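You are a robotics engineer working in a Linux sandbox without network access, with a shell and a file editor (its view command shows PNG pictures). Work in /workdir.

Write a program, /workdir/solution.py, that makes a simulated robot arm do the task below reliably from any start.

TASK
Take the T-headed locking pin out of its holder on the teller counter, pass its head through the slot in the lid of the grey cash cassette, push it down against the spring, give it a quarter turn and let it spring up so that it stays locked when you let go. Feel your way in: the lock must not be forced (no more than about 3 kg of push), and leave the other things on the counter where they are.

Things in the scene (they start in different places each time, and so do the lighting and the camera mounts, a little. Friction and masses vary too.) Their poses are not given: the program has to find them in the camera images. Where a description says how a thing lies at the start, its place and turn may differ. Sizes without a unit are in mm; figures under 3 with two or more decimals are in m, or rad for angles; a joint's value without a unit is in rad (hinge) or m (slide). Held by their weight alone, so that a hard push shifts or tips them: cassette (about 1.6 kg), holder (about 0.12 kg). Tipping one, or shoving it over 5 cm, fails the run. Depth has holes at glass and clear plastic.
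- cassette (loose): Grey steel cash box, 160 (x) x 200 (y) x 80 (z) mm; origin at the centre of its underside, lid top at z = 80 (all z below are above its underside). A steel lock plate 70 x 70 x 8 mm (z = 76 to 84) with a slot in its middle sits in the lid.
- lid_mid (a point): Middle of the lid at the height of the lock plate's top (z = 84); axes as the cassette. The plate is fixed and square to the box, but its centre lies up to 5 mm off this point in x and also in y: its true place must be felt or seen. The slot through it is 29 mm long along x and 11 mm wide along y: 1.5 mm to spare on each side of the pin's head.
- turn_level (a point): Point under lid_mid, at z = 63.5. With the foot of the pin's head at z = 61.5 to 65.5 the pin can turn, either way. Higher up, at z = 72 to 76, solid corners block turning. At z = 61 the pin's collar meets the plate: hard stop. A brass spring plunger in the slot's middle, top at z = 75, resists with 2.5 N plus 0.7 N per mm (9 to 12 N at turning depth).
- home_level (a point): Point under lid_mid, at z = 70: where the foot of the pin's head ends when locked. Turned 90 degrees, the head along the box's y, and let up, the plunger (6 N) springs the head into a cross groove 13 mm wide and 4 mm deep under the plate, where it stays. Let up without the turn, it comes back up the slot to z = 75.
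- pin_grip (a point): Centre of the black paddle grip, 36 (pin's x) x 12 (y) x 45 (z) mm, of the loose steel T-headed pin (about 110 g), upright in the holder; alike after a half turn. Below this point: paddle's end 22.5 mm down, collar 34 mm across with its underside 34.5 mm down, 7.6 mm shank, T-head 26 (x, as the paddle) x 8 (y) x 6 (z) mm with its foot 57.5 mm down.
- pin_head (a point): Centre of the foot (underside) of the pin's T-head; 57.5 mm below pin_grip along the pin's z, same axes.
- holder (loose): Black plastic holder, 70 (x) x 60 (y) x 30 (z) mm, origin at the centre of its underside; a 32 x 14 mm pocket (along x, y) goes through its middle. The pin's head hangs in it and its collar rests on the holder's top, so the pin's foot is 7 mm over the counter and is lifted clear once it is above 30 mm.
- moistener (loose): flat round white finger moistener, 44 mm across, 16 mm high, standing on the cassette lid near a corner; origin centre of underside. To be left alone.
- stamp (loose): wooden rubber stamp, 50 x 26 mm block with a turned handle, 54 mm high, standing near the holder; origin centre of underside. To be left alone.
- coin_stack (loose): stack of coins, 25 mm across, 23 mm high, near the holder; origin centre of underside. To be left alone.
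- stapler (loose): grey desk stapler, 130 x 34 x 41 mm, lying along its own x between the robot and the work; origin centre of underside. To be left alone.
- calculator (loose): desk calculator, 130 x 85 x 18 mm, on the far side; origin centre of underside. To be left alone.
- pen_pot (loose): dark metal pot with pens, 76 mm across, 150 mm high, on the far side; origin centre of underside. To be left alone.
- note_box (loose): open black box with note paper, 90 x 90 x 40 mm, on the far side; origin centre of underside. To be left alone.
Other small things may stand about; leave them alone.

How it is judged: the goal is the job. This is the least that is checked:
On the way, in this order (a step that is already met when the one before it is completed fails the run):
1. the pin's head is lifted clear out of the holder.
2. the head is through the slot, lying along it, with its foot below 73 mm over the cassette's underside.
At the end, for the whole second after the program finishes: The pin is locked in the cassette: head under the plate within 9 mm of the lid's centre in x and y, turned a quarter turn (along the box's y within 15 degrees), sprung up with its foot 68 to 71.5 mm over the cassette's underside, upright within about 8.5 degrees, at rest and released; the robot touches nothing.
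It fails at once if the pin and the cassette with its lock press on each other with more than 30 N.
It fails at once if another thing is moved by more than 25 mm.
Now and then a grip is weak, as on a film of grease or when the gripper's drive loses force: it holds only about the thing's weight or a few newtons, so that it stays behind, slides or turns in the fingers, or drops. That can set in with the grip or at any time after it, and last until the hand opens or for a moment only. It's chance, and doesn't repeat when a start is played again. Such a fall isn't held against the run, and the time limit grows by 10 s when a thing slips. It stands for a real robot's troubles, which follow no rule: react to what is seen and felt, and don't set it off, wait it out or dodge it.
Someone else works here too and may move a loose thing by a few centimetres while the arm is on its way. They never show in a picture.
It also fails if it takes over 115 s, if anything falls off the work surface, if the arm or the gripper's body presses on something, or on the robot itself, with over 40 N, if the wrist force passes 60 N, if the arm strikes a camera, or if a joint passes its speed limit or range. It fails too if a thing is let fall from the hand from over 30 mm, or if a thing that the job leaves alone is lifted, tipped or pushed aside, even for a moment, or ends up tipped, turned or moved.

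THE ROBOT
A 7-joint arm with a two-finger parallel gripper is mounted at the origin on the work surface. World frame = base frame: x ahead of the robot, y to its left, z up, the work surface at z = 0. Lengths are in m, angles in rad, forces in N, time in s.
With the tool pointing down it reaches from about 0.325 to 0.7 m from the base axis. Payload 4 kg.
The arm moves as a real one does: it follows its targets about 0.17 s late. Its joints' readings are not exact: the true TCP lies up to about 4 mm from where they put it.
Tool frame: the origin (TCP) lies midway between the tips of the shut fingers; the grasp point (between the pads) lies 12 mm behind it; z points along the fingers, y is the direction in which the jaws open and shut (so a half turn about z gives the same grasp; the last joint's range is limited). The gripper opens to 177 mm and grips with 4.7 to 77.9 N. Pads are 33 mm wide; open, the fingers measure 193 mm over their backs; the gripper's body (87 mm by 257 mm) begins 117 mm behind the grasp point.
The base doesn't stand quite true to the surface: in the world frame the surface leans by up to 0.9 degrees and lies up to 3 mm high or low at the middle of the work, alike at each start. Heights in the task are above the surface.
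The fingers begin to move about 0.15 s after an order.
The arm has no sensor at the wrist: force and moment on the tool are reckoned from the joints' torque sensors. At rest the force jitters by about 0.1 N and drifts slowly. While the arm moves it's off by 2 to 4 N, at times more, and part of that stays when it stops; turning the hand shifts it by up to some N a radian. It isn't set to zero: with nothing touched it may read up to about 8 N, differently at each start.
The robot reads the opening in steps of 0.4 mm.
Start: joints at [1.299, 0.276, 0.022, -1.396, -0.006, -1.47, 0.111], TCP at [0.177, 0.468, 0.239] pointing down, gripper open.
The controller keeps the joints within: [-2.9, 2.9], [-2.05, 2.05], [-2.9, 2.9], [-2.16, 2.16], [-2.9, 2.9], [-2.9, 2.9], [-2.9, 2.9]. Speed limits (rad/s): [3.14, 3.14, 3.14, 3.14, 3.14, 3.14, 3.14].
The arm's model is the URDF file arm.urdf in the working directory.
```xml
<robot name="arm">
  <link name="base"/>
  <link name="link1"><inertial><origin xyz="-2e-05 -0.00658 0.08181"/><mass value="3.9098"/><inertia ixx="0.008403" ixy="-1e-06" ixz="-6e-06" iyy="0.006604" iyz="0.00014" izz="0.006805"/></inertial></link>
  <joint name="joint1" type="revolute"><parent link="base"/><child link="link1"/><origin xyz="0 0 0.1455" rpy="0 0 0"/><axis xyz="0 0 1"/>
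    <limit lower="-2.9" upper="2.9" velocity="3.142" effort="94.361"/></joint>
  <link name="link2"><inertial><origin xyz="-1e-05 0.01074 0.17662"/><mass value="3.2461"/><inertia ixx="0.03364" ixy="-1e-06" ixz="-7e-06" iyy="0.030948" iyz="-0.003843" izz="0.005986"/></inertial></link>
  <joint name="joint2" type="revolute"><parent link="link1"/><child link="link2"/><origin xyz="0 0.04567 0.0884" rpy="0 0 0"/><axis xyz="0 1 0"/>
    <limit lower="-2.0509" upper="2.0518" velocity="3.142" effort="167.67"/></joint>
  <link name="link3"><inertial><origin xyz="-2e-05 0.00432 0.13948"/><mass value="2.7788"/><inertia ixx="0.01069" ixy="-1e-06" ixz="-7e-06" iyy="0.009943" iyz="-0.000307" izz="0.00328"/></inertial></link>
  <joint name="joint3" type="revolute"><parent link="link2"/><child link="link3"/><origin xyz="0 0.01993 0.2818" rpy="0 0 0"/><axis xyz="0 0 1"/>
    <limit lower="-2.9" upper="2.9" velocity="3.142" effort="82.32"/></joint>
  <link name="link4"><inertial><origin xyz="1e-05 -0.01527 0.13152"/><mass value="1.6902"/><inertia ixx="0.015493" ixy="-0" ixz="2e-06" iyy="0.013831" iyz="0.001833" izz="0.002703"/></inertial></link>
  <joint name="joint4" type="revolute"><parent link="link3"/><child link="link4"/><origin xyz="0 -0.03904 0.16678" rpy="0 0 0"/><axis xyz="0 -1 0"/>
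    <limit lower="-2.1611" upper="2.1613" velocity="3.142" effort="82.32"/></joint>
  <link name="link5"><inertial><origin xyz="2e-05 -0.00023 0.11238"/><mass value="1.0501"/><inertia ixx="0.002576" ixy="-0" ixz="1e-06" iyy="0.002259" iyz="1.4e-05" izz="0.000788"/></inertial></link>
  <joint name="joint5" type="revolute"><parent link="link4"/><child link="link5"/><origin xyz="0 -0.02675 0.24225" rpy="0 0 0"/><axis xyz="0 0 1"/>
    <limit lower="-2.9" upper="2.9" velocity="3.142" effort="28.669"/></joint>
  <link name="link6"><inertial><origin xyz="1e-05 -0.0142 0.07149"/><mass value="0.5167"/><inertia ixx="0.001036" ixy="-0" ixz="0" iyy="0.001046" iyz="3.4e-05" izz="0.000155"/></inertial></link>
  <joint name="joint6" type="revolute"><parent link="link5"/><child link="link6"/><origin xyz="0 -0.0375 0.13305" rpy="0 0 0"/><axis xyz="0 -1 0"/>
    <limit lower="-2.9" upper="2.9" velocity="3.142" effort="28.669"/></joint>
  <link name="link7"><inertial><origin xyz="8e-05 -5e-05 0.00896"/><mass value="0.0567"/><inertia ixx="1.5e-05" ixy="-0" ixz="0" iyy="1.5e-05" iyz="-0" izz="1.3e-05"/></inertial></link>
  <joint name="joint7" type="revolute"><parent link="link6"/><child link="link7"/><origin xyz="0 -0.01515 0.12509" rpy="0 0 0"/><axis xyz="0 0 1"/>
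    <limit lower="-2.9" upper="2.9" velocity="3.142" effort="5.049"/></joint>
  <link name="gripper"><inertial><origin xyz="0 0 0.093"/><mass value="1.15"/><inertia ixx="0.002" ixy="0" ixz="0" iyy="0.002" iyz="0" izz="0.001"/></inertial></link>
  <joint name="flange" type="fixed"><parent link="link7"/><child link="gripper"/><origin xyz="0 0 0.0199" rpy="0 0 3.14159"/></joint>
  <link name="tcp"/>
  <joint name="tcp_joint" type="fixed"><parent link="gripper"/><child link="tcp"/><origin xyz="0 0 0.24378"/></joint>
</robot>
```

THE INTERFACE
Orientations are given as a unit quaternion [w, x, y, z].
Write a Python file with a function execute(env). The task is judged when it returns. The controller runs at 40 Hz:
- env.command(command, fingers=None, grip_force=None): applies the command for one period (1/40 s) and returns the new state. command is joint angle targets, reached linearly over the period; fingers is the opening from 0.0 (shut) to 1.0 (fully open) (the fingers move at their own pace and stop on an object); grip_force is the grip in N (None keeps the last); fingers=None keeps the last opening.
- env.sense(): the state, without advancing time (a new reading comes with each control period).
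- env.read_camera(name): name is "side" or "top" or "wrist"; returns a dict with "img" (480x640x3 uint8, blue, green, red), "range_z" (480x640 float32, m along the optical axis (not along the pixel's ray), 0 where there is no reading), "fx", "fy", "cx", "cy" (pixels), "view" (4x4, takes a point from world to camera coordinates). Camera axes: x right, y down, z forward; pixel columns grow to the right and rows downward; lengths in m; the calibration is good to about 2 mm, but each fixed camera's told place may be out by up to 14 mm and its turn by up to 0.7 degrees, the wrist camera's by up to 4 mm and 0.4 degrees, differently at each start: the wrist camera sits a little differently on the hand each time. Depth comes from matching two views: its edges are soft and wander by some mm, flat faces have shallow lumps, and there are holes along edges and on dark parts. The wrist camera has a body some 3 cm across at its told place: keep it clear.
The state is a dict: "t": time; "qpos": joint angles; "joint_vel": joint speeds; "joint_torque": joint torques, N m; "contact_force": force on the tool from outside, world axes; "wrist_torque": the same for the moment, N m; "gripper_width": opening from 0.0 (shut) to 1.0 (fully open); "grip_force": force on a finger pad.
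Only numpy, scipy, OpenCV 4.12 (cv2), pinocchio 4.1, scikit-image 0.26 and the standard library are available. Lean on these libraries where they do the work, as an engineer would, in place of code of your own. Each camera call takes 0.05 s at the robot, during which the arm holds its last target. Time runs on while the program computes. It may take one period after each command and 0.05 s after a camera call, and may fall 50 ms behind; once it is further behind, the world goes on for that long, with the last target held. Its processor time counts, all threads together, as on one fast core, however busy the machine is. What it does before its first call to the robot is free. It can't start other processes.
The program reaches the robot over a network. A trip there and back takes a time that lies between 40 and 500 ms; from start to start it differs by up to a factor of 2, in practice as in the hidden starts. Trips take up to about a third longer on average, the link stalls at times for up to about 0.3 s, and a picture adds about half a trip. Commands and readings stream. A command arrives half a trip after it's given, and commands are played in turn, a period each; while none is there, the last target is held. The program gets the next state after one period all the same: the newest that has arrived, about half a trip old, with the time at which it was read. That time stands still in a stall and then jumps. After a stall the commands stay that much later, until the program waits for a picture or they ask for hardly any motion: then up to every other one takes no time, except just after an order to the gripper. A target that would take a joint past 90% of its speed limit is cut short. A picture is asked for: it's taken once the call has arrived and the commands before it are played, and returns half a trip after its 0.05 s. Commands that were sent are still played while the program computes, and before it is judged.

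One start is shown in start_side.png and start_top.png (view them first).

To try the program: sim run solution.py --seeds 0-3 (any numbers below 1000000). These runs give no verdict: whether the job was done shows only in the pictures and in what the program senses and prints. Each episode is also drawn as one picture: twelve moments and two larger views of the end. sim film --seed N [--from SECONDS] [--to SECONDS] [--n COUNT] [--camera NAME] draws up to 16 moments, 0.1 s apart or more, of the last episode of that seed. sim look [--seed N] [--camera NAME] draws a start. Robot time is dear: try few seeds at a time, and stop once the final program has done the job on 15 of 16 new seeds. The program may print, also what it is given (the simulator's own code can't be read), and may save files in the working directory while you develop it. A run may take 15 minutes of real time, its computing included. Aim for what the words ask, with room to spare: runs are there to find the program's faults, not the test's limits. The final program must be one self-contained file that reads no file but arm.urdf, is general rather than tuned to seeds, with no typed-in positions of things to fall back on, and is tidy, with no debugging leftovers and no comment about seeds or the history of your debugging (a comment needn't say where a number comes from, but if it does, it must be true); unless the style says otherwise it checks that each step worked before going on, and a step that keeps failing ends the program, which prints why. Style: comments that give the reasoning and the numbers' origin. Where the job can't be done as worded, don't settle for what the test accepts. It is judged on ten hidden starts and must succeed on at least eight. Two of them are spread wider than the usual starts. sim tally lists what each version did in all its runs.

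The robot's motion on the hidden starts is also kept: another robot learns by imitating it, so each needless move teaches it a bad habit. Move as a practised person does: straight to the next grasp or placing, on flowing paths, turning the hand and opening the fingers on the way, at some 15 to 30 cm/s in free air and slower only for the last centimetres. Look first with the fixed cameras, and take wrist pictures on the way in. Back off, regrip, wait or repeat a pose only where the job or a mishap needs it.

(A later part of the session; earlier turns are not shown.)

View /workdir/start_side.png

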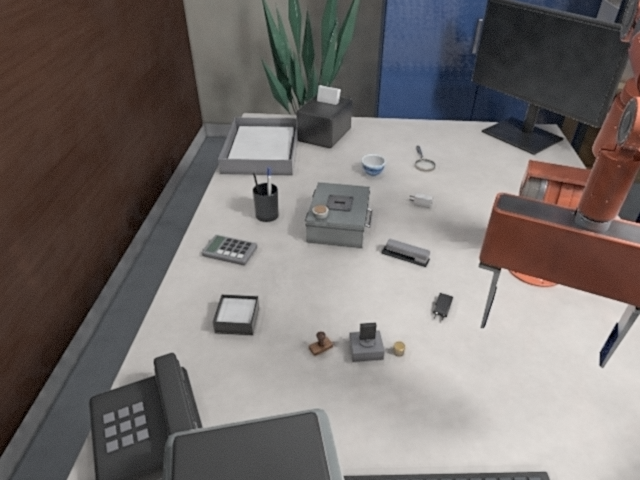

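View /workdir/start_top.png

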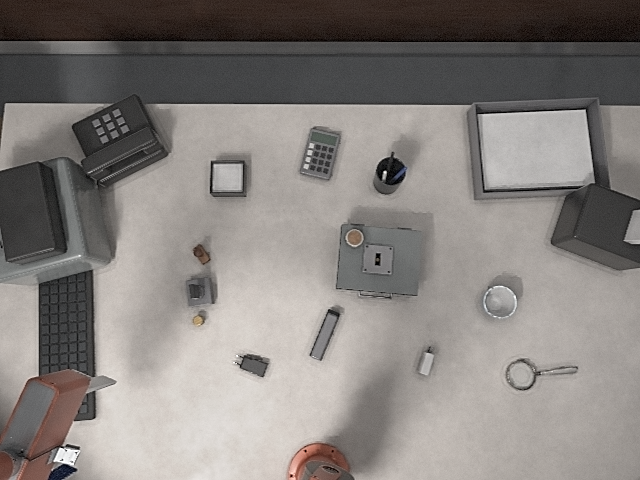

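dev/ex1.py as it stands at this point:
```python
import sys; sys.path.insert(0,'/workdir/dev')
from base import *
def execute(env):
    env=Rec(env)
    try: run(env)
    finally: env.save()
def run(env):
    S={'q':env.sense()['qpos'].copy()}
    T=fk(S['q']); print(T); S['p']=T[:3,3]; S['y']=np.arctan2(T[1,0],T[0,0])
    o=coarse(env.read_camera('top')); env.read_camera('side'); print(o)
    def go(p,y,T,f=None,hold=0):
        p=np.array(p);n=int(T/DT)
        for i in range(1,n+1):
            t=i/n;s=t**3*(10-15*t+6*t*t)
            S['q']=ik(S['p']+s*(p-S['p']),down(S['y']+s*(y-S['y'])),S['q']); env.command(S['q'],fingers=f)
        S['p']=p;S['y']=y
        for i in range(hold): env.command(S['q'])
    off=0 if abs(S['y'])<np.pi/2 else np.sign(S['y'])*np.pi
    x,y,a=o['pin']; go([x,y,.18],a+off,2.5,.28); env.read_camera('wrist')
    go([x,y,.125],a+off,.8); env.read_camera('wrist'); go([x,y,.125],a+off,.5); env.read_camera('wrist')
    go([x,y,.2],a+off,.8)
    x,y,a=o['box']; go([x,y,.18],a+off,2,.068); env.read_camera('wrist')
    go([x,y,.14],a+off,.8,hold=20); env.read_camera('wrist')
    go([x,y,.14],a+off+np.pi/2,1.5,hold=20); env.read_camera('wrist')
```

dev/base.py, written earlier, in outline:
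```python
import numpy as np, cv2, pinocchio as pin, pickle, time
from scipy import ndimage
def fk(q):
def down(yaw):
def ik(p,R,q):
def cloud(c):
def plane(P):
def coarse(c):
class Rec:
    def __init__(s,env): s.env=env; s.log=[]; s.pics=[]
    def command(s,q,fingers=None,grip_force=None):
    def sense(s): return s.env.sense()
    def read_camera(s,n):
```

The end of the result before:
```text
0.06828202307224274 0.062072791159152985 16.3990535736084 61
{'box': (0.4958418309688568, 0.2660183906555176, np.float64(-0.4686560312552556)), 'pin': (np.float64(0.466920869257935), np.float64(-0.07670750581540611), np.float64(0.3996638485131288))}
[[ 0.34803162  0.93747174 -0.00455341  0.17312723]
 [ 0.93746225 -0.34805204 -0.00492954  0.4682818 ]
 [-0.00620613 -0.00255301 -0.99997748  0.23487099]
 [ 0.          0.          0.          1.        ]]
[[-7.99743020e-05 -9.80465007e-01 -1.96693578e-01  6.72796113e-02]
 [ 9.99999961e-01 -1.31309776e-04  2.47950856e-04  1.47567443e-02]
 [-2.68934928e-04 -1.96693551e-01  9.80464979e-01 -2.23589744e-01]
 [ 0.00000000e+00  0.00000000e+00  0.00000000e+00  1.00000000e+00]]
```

```bash
cd /workdir; sim run dev/ex1.py --seeds 1-2; cd dev; cat > show.py <<'E'
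from base import *
import sys
rows=[]
for k in sys.argv[1:]:
    log,pics=pickle.load(open(f'r_{k}.pkl','rb'))
    I=[c['img'] for n,_,_,c in pics if n=='wrist']
    while len(I)%3: I.append(I[0]*0)
    for i in range(0,len(I),3): rows.append(np.hstack(I[i:i+3]))
cv2.imwrite('m.png',np.vstack(rows))
E
python3 show.py 0 1
```

View /workdir/dev/m.png

```text
seed 1: ran (15.88 s, 0.07 s of it while the program computed)
  peaks (forces smoothed over 0.04 s; joint_speed as a share of its limit): {'wrist_N': 1.63, 'joint_speed': 0.61}
  printed:
    [[ 0.3480223   0.93747521 -0.00455185  0.1731283 ]
     [ 0.93746574 -0.3480427  -0.00492529  0.4682847 ]
     [-0.00620158 -0.00255309 -0.99997751  0.234866  ]
     [ 0.          0.          0.          1.        ]]
    0.08310814201831818 0.04605715721845627 67.18824768066406 114
    0.07394786179065704 0.0642414316534996 176.84671783447266 77
    {'box': (0.5582041144371033, -0.12254047393798828, np.float64(0.4410809289592754)), 'pin': (np.float64(0.5843395572806206), np.float64(0.16796213789602665), np.float64(-0.09294696693586597))}
    saved 1
seed 2: ran (14.72 s, 0.07 s of it while the program computed)
  peaks (forces smoothed over 0.04 s; joint_speed as a share of its limit): {'wrist_N': 2.56, 'joint_speed': 0.6}
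  printed:
    [[ 0.34801416  0.93747827 -0.00454382  0.17312627]
     [ 0.93746884 -0.34803449 -0.00491662  0.46829066]
     [-0.00619063 -0.00254864 -0.99997759  0.23486819]
     [ 0.          0.          0.          1.        ]]
    0.0692100077867508 0.060265909880399704 148.95900344848633 75
    {'box': (0.5222256183624268, 0.2735770344734192, np.float64(-0.3947284104493645)), 'pin': (np.float64(0.45985041181729014), np.float64(-0.2867260517156714), np.float64(-0.6761532796734875))}
    saved 0
seed 1 drawn, picture: /workdir/pics/film_3_1.png
seed 2 drawn, picture: /workdir/pics/film_3_2.png
2 run
```

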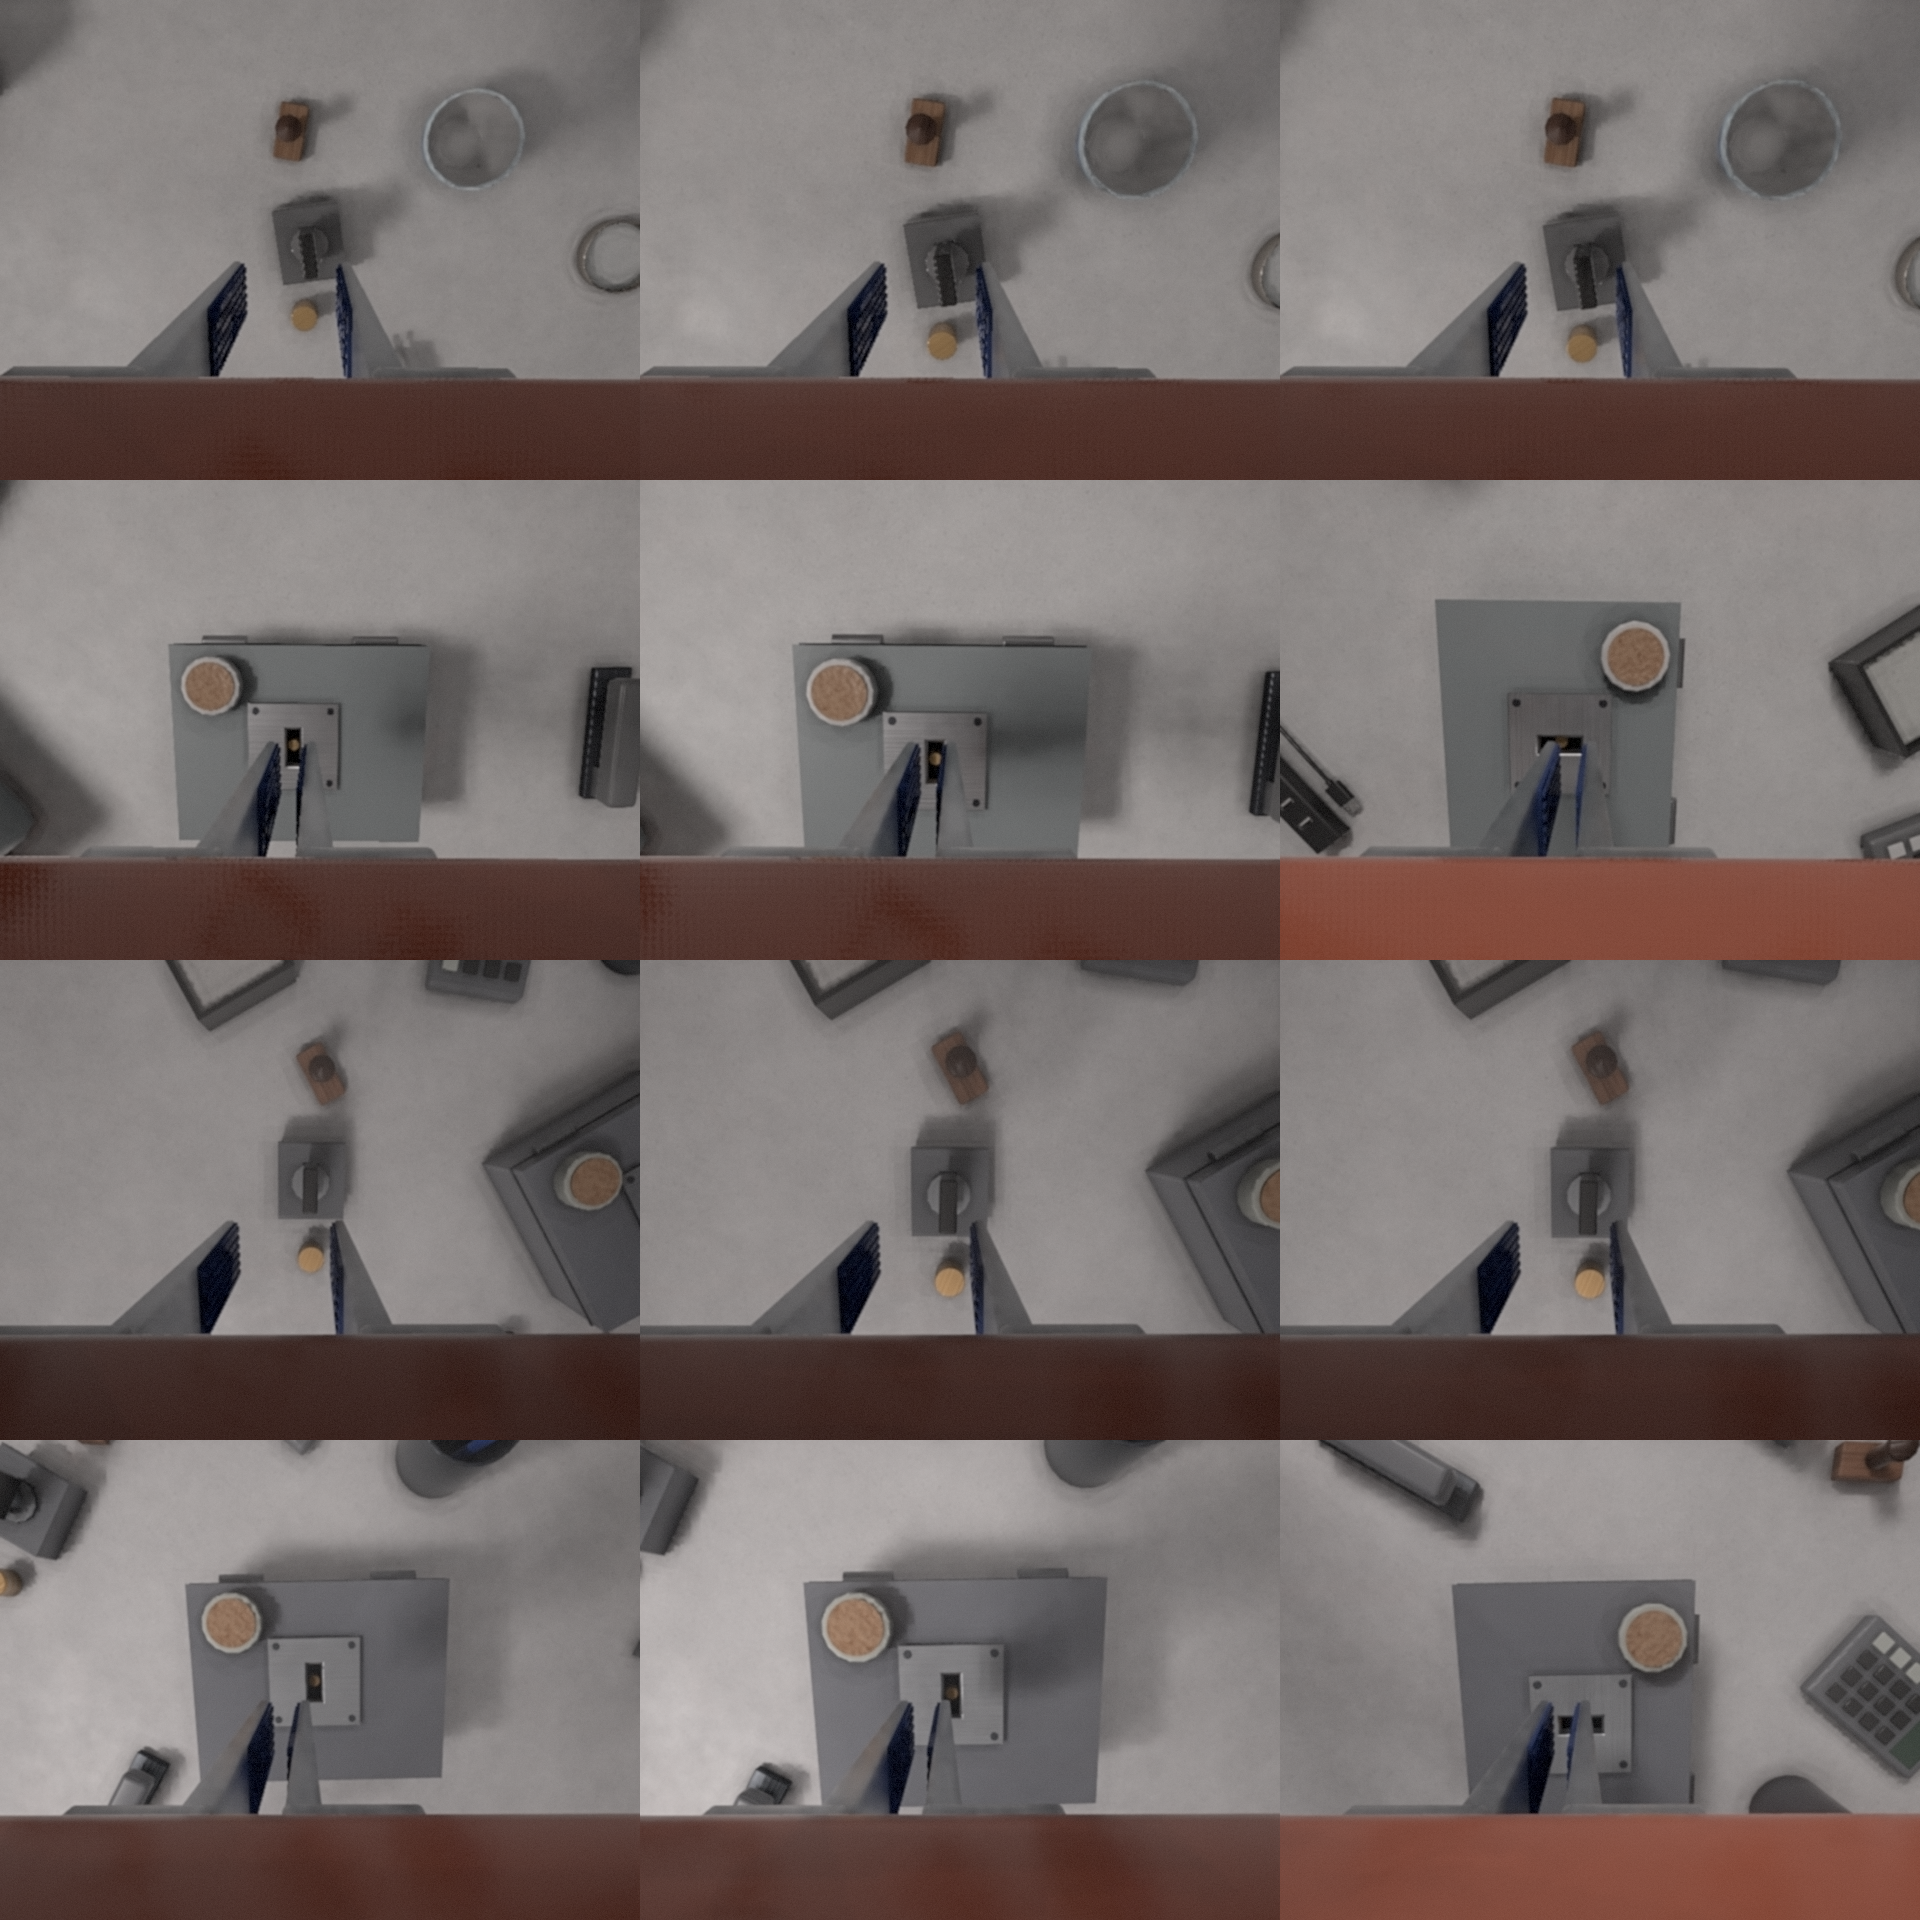

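```bash
cd /workdir/dev; cat > a.py <<'E'
from base import *
np.set_printoptions(precision=4,suppress=True,linewidth=170)
rows=[]
for k in (0,1):
    log,pics=pickle.load(open(f'r_{k}.pkl','rb'))
    R=[];H=[]
    for j,(n,i,s,c) in enumerate(pics):
        if n!='wrist': continue
        print(j,s['t'],[round(c[x],2) for x in('fx','fy','cx','cy')],(np.linalg.inv(fk(log[i-1][0]))@np.linalg.inv(c['view']))[:3,3],(np.linalg.inv(fk(s['qpos']))@np.linalg.inv(c['view']))[:3,3],s['qpos']-log[i-1][0],s['gripper_width'])
        W=cloud(c); kk=plane(W.reshape(-1,3)[::11]); print('   plane',kk, kk@[*fk(s['qpos'])[:2,3],1])
        h=W[...,2]-W[...,0]*kk[0]-W[...,1]*kk[1]-kk[2]
        if j in(3,6):
            lo,hi=(0,.15) if j==3 else (.07,.09)
            hh=cv2.applyColorMap(np.clip(np.nan_to_num((h-lo)/(hi-lo))*255,0,255).astype('uint8'),cv2.COLORMAP_TURBO);hh[~np.isfinite(h)]=0
            im=cv2.convertScaleAbs(c['img'],alpha=1.7)
            for a in (im,hh): R.append(cv2.resize(a[190:350,215:375],None,fx=3,fy=3,interpolation=cv2.INTER_NEAREST))
    rows.append(np.hstack(R))
    for i in range(0,len(log),12):
        q,f,s=log[i]; print(i,round(s['t'],2),fk(q)[:3,3],(fk(s['qpos'])-fk(q))[:3,3]*1000,s['contact_force'].round(2),s['wrist_torque'].round(2),round(s['gripper_width'],3))
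cv2.imwrite('m.png',np.vstack(rows))
E
python3 a.py
```

View /workdir/dev/m.png

```text
2 3.65 [415.96, 415.96, 315.32, 246.69] [ 0.062   0.013  -0.2246] [ 0.0632  0.0131 -0.2242] [ 0.0002 -0.0032  0.0003 -0.0037  0.0004  0.0014 -0.0007] 0.2790529875986471
   plane [-0.009   0.0006  0.0088] 0.004489822035448567
3 5.0083 [415.96, 415.96, 315.32, 246.69] [ 0.0673  0.0146 -0.2281] [ 0.0673  0.0148 -0.2279] [-0.     -0.0002  0.0003  0.0004 -0.     -0.0003  0.    ] 0.2790529875986471
   plane [-0.009   0.0005  0.0085] 0.004190734583069794
4 5.925 [415.96, 415.96, 315.32, 246.69] [ 0.0673  0.0147 -0.2237] [ 0.0673  0.0148 -0.2237] [-0.      0.      0.0003 -0.     -0.     -0.     -0.    ] 0.2790529875986471
   plane [-0.009   0.0004  0.0084] 0.004173835417231037
5 9.1083 [415.96, 415.96, 315.32, 246.69] [ 0.0667  0.0189 -0.2249] [ 0.0672  0.0176 -0.2242] [-0.0004 -0.0035 -0.0005 -0.0037  0.0009  0.0013  0.0003] 0.06771138669673055
   plane [-0.0131  0.0053  0.0094] 0.004025058047376706
6 10.8583 [415.96, 415.96, 315.32, 246.69] [ 0.0672  0.0147 -0.2238] [ 0.0673  0.0148 -0.2238] [ 0.0001 -0.0001 -0.      0.      0.0001 -0.     -0.0001] 0.06771138669673055
   plane [-0.013   0.0052  0.0092] 0.0037981967586589935
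7 13.3167 [415.96, 415.96, 315.32, 246.69] [ 0.0673  0.0146 -0.2237] [ 0.0673  0.0147 -0.2237] [ 0.0001 -0.      0.      0.     -0.0003  0.     -0.0012] 0.06771138669673055
   plane [-0.0079  0.0038  0.007 ] 0.003887906277258419
0 0.77 [0.1731 0.4683 0.2349] [-0.0652 -0.0114 -0.0698] [-0.27 -0.95 -5.5 ] [ 0.21  0.38 -0.06] 0.999
12 1.07 [0.1783 0.4548 0.2339] [-5.2189 13.5264  0.6865] [-0.03 -1.08 -4.6 ] [ 0.2   0.32 -0.08] 0.999
24 1.38 [0.2028 0.3901 0.2292] [-28.8626  72.8609   4.0977] [-0.25  0.24 -4.67] [ 0.22  0.35 -0.02] 0.757
36 1.67 [0.2497 0.2667 0.2202] [-58.832  155.3339  11.276 ] [-2.31 -0.75 -5.46] [ 0.34  0.31 -0.18] 0.429
48 1.97 [0.3111 0.1049 0.2085] [-79.8447 217.0905  16.8512] [-0.85  1.1  -4.85] [0.29 0.26 0.  ] 0.281
60 2.27 [ 0.3737 -0.06    0.1965] [-82.4679 229.5122  18.0235] [-1.73  0.55 -5.7 ] [ 0.38  0.11 -0.1 ] 0.279
72 2.58 [ 0.4238 -0.1918  0.1869] [-74.5306 193.0498  14.6342] [-2.05 -0.69 -5.34] [ 0.32 -0.01 -0.1 ] 0.279
84 2.88 [ 0.4522 -0.2666  0.1815] [-48.0714 121.4102  10.0077] [-2.45 -0.99 -6.96] [ 0.4  -0.28 -0.14] 0.279
96 3.16 [ 0.4598 -0.2865  0.18  ] [-20.0698  47.1705   4.299 ] [-1.07 -1.79 -4.91] [ 0.17 -0.25 -0.02] 0.279
108 3.88 [ 0.4599 -0.2867  0.1723] [-0.0119  0.2716  7.7528] [-0.97 -1.89 -3.68] [ 0.22 -0.19  0.06] 0.279
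120 4.17 [ 0.4599 -0.2867  0.1374] [ 0.5783 -0.0291 40.9429] [-0.99 -2.36 -2.08] [ 0.23 -0.16  0.1 ] 0.279
132 5.03 [ 0.4599 -0.2867  0.125 ] [0.1877 0.0473 0.2233] [ 0.47 -0.94 -3.12] [ 0.15 -0.09  0.1 ] 0.279
144 5.32 [ 0.4599 -0.2867  0.125 ] [0.1234 0.0847 0.0464] [ 0.66 -1.03 -2.93] [ 0.14 -0.09  0.11] 0.279
156 6.03 [ 0.4599 -0.2867  0.1272] [ 0.086   0.1015 -2.2445] [ 0.51 -1.05 -2.73] [ 0.14 -0.07  0.1 ] 0.279
168 6.33 [ 0.4599 -0.2867  0.1669] [ -0.046   -0.0736 -41.8762] [ 0.74 -1.17 -2.83] [ 0.15 -0.07  0.11] 0.279
180 6.63 [ 0.4598 -0.2867  0.1995] [ -1.0709   0.1595 -54.7937] [-2.09 -1.16 -5.83] [ 0.28 -0.34 -0.04] 0.279
192 6.92 [ 0.4606 -0.28    0.1998] [ -1.0444  -7.435  -12.2654] [-1.03 -1.11 -6.13] [ 0.37 -0.36  0.01] 0.279
204 7.23 [ 0.4672 -0.2211  0.1977] [ -7.5274 -64.6981   1.7374] [-3.18 -2.53 -5.98] [ 0.29 -0.35 -0.03] 0.176
216 7.54 [ 0.481  -0.0966  0.1932] [ -16.3951 -149.6051    5.9661] [-3.05 -3.95 -6.04] [ 0.32 -0.37  0.01] 0.068
228 7.84 [0.4983 0.0584 0.1877] [ -20.6351 -200.4788    8.2338] [-2.11 -3.52 -6.03] [ 0.33 -0.32  0.04] 0.068
240 8.14 [0.5131 0.1912 0.1829] [ -22.1208 -200.4824    9.1641] [-2.68 -3.25 -5.12] [ 0.31 -0.31 -0.03] 0.068
252 8.43 [0.5209 0.2619 0.1804] [ -13.6713 -123.6125    6.3879] [ 0.28 -2.27 -6.27] [ 0.59 -0.2   0.17] 0.068
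264 9.12 [0.5222 0.2736 0.18  ] [-0.6916 -0.6664  0.6505] [-0.75 -2.34 -5.57] [ 0.45 -0.2   0.06] 0.068
276 9.47 [0.5222 0.2736 0.1669] [ 0.1056 -0.4114 13.2092] [-1.14 -2.93 -5.71] [ 0.46 -0.21  0.05] 0.068
288 9.75 [0.5222 0.2736 0.1429] [ 0.8418  0.0062 33.1402] [-0.98 -2.09 -4.56] [ 0.36 -0.18  0.02] 0.068
300 10.06 [0.5222 0.2736 0.14  ] [ 0.228  -0.1182 16.3861] [-1.59 -1.93 -5.25] [ 0.39 -0.22 -0.02] 0.068
312 10.36 [0.5222 0.2736 0.14  ] [-0.0979 -0.0096  1.1412] [-0.98 -2.6  -6.39] [ 0.46 -0.23  0.04] 0.068
324 11.09 [0.5222 0.2736 0.14  ] [-0.0415  0.0847  0.0057] [-1.06 -2.85 -6.22] [ 0.48 -0.22  0.05] 0.068
336 11.36 [0.5222 0.2736 0.14  ] [ 0.02   -0.0183  0.0132] [-1.21 -2.97 -6.05] [ 0.47 -0.21  0.05] 0.068
348 11.69 [0.5222 0.2736 0.14  ] [ 0.0257 -0.0169  0.0102] [-0.98 -3.3  -5.66] [ 0.49 -0.12  0.01] 0.068
360 11.99 [0.5222 0.2736 0.14  ] [ 0.0266 -0.0214  0.0125] [ 0.03 -1.87 -3.18] [ 0.27  0.08 -0.01] 0.068
372 12.28 [0.5222 0.2736 0.14  ] [ 0.0285 -0.0215  0.0128] [ 0.11 -1.98 -4.81] [ 0.32  0.26 -0.08] 0.068
384 12.57 [0.5222 0.2736 0.14  ] [ 0.0336 -0.0266  0.0193] [ 0.1  -1.97 -5.15] [ 0.26  0.34 -0.12] 0.068
2 4.2417 [415.96, 415.96, 315.32, 246.69] [ 0.0646  0.0135 -0.2243] [ 0.0649  0.014  -0.2242] [ 0.0008 -0.0005  0.0001 -0.0006  0.0001  0.0002  0.0003] 0.2790529875986471
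   plane [-0.0124  0.0081  0.0072] 0.0013284982682624505
3 5.6583 [415.96, 415.96, 315.32, 246.69] [ 0.0673  0.0147 -0.2265] [ 0.0672  0.0148 -0.2261] [-0.     -0.0003  0.0001  0.0007 -0.0001 -0.0006 -0.0001] 0.2790529875986471
   plane [-0.0125  0.008   0.0075] 0.0015001098784219692
4 6.6667 [415.96, 415.96, 315.32, 246.69] [ 0.0673  0.0148 -0.2237] [ 0.0673  0.0148 -0.2237] [-0.      0.      0.0001  0.     -0.0001  0.     -0.    ] 0.2790529875986471
   plane [-0.0124  0.008   0.0074] 0.001490989124726727
5 10.0667 [415.96, 415.96, 315.32, 246.69] [ 0.0665  0.0126 -0.2256] [ 0.067   0.013  -0.2251] [-0.0001 -0.0016  0.0001 -0.0011 -0.0001 -0.0008 -0.0013] 0.06771138669673055
   plane [-0.0103  0.0034  0.0076] 0.0014832783400940668
6 11.8917 [415.96, 415.96, 315.32, 246.69] [ 0.0674  0.0146 -0.2238] [ 0.0673  0.0148 -0.2238] [ 0.0002 -0.0001  0.0001  0.      0.0007  0.     -0.    ] 0.06771138669673055
   plane [-0.0101  0.0033  0.0076] 0.001578658722836559
7 14.4333 [415.96, 415.96, 315.32, 246.69] [ 0.0672  0.0148 -0.2237] [ 0.0673  0.0148 -0.2237] [-0.0001 -0.      0.0001 -0.     -0.0002  0.      0.    ] 0.06771138669673055
   plane [-0.0052 -0.0004  0.0045] 0.0016082742852736448
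0 1.09 [0.1731 0.4683 0.2349] [-0.0597 -0.0189 -0.0834] [-0.64 -4.07 -1.71] [-0.18  0.1  -0.18] 0.999
12 1.35 [0.1805 0.4629 0.2339] [-7.4194  5.3617  0.9029] [-0.57 -4.16 -1.68] [-0.19  0.09 -0.19] 0.999
24 1.74 [0.2157 0.4372 0.2292] [-42.7073  30.7118   3.9373] [-0.36 -3.73 -1.36] [-0.15  0.09 -0.2 ] 0.852
36 2.04 [0.2829 0.3881 0.2202] [-95.2792  69.4037  12.354 ] [-1.65 -2.18 -0.85] [-0.07  0.13 -0.06] 0.513
48 2.34 [0.371  0.3238 0.2085] [-137.9197  101.2361   18.5082] [-1.75 -1.83 -2.57] [-0.15  0.23 -0.08] 0.283
60 2.61 [0.4608 0.2582 0.1965] [-162.8047  119.9306   22.764 ] [-2.17 -2.38 -3.03] [-0.17  0.27 -0.13] 0.279
72 2.88 [0.5326 0.2057 0.1869] [-155.7799  110.8249   21.21  ] [-3.17 -3.75 -1.66] [-0.15  0.2  -0.24] 0.279
84 3.21 [0.5734 0.176  0.1815] [-100.6909   72.6778   14.1883] [-1.76 -3.85 -1.67] [-0.12  0.12 -0.32] 0.279
96 3.53 [0.5842 0.168  0.18  ] [-39.5644  26.5808   6.123 ] [-1.37 -1.59 -3.32] [-0.02  0.23 -0.13] 0.279
108 4.45 [0.5843 0.168  0.1723] [-0.5562  1.8629  7.6814] [-4.44 -2.21 -3.56] [ 0.02  0.36 -0.31] 0.279
120 4.78 [0.5843 0.168  0.1374] [-0.0992  0.3839 42.5081] [-4.44 -1.54 -3.19] [ 0.03  0.34 -0.25] 0.279
132 5.68 [0.5843 0.168  0.125 ] [0.0962 0.0819 0.3393] [-3.44 -2.87  0.53] [-0.13  0.01 -0.32] 0.279
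144 5.98 [0.5843 0.168  0.125 ] [0.0368 0.0572 0.0754] [-3.65 -2.98  0.64] [-0.13  0.02 -0.34] 0.279
156 6.79 [0.5843 0.168  0.1272] [-0.0002  0.048  -2.2374] [-3.53 -2.89  0.63] [-0.13  0.02 -0.34] 0.279
168 7.08 [0.5843 0.168  0.1669] [ -0.0011   0.0385 -41.8885] [-3.62 -2.91  0.74] [-0.13  0.   -0.33] 0.279
180 7.38 [0.5843 0.168  0.1995] [ -2.0086  -0.8362 -69.5615] [-3.68 -3.83 -1.98] [-0.11  0.13 -0.39] 0.279
192 7.69 [0.584  0.1645 0.1998] [  0.4453   2.7928 -23.9881] [-2.24 -3.17 -2.31] [-0.03  0.23 -0.3 ] 0.279
204 7.98 [0.5813 0.1339 0.1977] [ 3.2527 33.091   0.0277] [-1.41 -4.41 -1.44] [-0.09  0.13 -0.38] 0.279
216 8.26 [0.5755 0.0694 0.1932] [ 9.3058 93.5453  7.6785] [-2.14 -2.61 -0.84] [-0.03  0.1  -0.3 ] 0.078
228 8.58 [ 0.5682 -0.011   0.1877] [ 12.7276 135.1372  10.1893] [-3.   -2.33 -1.62] [-0.02  0.17 -0.3 ] 0.068
240 8.9 [ 0.562  -0.0799  0.1829] [ 12.9285 132.2336  10.324 ] [-3.22 -3.09 -0.71] [-0.11  0.1  -0.29] 0.068
252 9.19 [ 0.5588 -0.1165  0.1804] [ 9.8301 98.8034  8.0179] [-1.52 -3.31 -0.32] [-0.1   0.05 -0.27] 0.068
264 10.09 [ 0.5582 -0.1225  0.18  ] [-0.6057  0.0076  0.4559] [-2.97 -3.24 -1.04] [-0.1   0.13 -0.24] 0.068
276 10.3 [ 0.5582 -0.1225  0.1669] [-0.2175 -0.0548 13.195 ] [-2.89 -3.55 -1.  ] [-0.12  0.13 -0.26] 0.068
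288 10.68 [ 0.5582 -0.1225  0.1429] [ 1.33   -0.2377 36.638 ] [-3.08 -3.85 -0.76] [-0.12  0.15 -0.29] 0.068
300 10.99 [ 0.5582 -0.1225  0.14  ] [ 0.7304  0.0282 22.7335] [-0.69 -3.67 -0.77] [-0.12  0.06 -0.28] 0.068
312 11.28 [ 0.5582 -0.1225  0.14  ] [0.025  0.3531 2.9897] [-1.38 -4.83 -1.92] [-0.15  0.13 -0.4 ] 0.068
324 12.12 [ 0.5582 -0.1225  0.14  ] [ 0.0689  0.3843 -0.027 ] [-0.74 -5.12 -1.42] [-0.15  0.1  -0.42] 0.068
336 12.39 [ 0.5582 -0.1225  0.14  ] [ 0.0461  0.2234 -0.0186] [-0.66 -5.16 -1.46] [-0.16  0.11 -0.42] 0.068
348 12.72 [ 0.5582 -0.1225  0.14  ] [ 0.0069  0.0487 -0.017 ] [-1.62 -4.03  0.08] [-0.11  0.01 -0.3 ] 0.068
360 13.03 [ 0.5582 -0.1225  0.14  ] [ 0.0121  0.0329 -0.0159] [ 0.06 -4.91  0.05] [-0.11 -0.02 -0.35] 0.068
372 13.3 [ 0.5582 -0.1225  0.14  ] [ 0.0023  0.0346 -0.0176] [ 0.95 -2.11 -0.37] [-0.07 -0.01 -0.17] 0.068
384 13.63 [ 0.5582 -0.1225  0.14  ] [ 0.0058  0.0396 -0.0148] [ 1.81 -2.03 -1.03] [-0.11 -0.03 -0.16] 0.068
```

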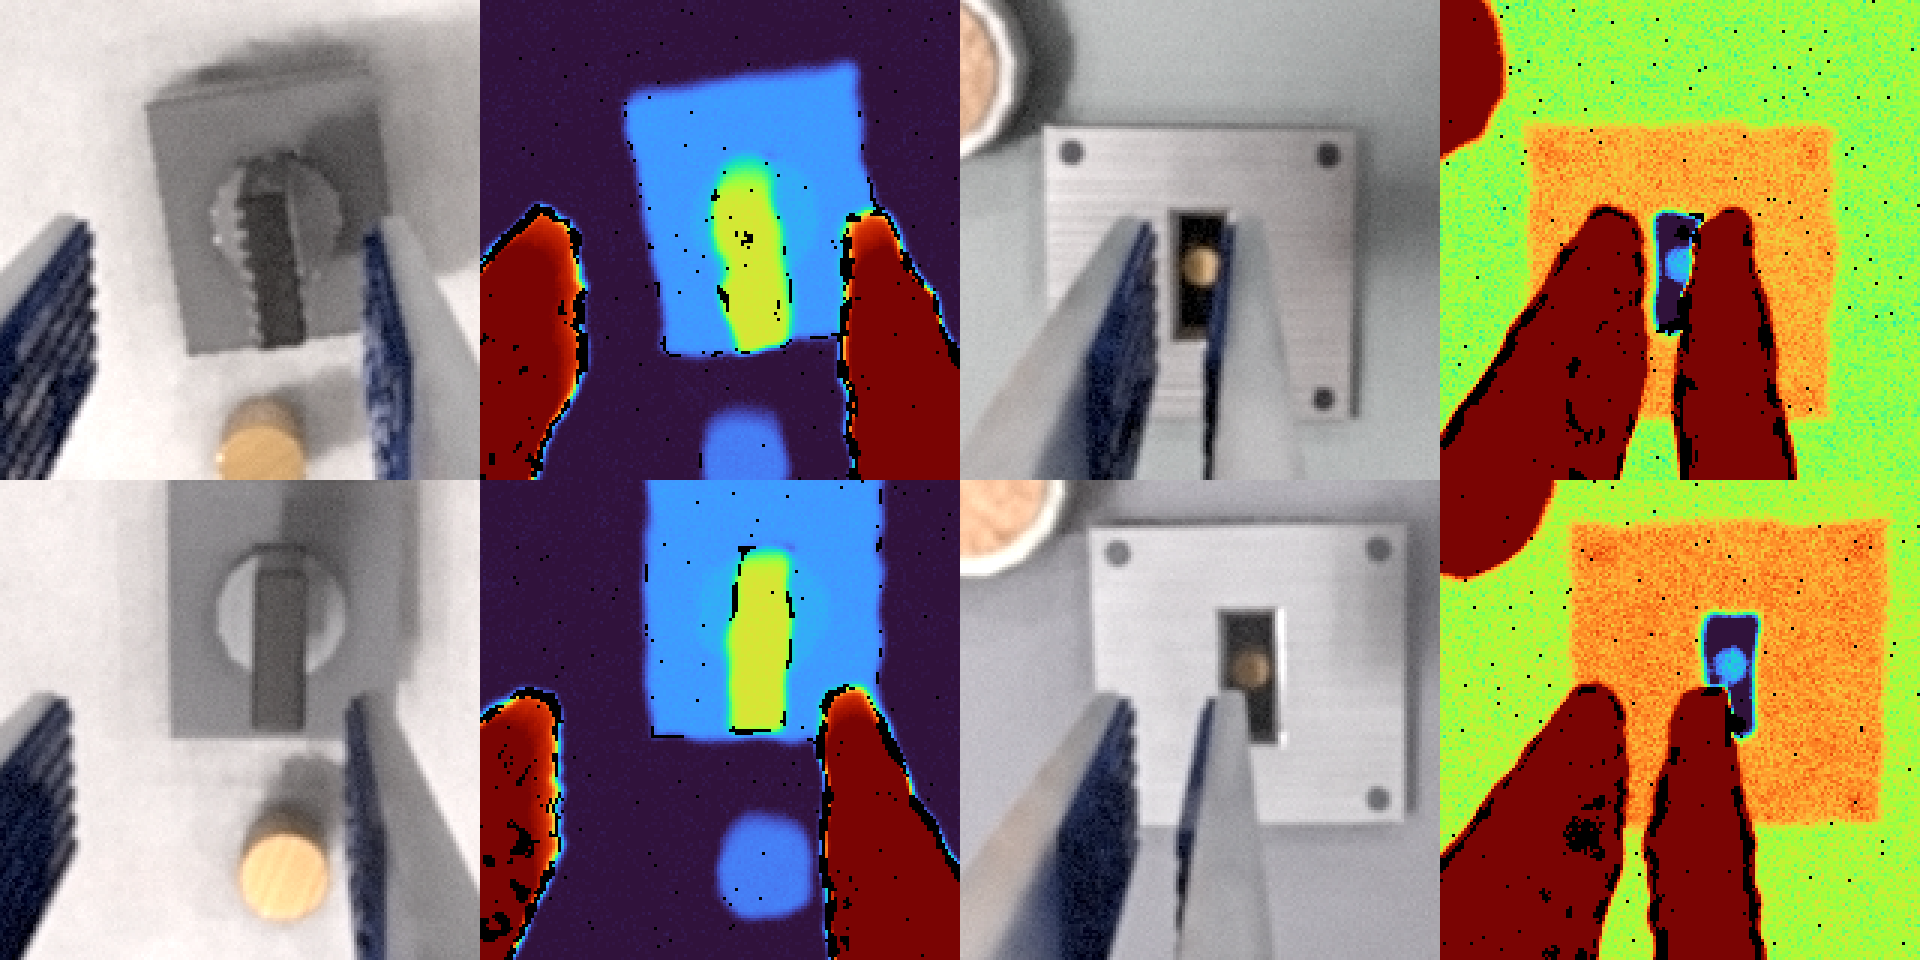

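```bash
cd /workdir/dev; cat > a.py <<'E'
from base import *
import matplotlib
E
python3 a.py; cat > a.py <<'E'
from base import *
np.set_printoptions(precision=4,suppress=True,linewidth=170)
rows=[];r2=[]
for k in (0,1):
    log,pics=pickle.load(open(f'r_{k}.pkl','rb'))
    n,i,s,c=pics[4]; T=fk(s['qpos']); X=np.linalg.inv(T)@np.linalg.inv(c['view']); print(repr(X))
    W=cloud(c); P=((W-T[:3,3])@T[:3,:3])*1000
    m=np.isfinite(P[...,2])&(P[...,2]<10); Q=P[m]; col=cv2.convertScaleAbs(c['img'],alpha=2)[m]
    R=[]
    for a,b in((0,2),(1,2)):
        im=np.full((800,800,3),255,'u1')
        for g in range(0,800,50): im[g,:]=220; im[:,g]=220
        im[700,:]=0;im[:,400]=0
        u=(Q[:,a]*5+400).astype(int);v=(Q[:,b]*5+700).astype(int);ok=(u>=0)&(u<800)&(v>=0)&(v<800)
        im[v[ok],u[ok]]=col[ok]; R.append(im)
    rows.append(np.hstack(R))
    r2.append(cv2.resize(cv2.convertScaleAbs(c['img'],alpha=1.7)[245:395,180:380],None,fx=4,fy=4,interpolation=cv2.INTER_CUBIC))
cv2.imwrite('m.png',np.vstack(rows));cv2.imwrite('n.png',np.hstack(r2))
E
python3 a.py
```

View /workdir/dev/m.png

View /workdir/dev/n.png

```text
array([[-0.0001, -0.9805, -0.1965,  0.0673],
       [ 1.    , -0.0002,  0.0003,  0.0148],
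       [-0.0003, -0.1965,  0.9805, -0.2237],
       [ 0.    ,  0.    ,  0.    ,  1.    ]])
array([[-0.0002, -0.9805, -0.1965,  0.0673],
       [ 1.    , -0.0002,  0.0003,  0.0148],
       [-0.0003, -0.1965,  0.9805, -0.2237],
       [ 0.    ,  0.    ,  0.    ,  1.    ]])
Traceback (most recent call last):
  File "/workdir/dev/a.py", line 2, in <module>
    import matplotlib
ModuleNotFoundError: No module named 'matplotlib'
```

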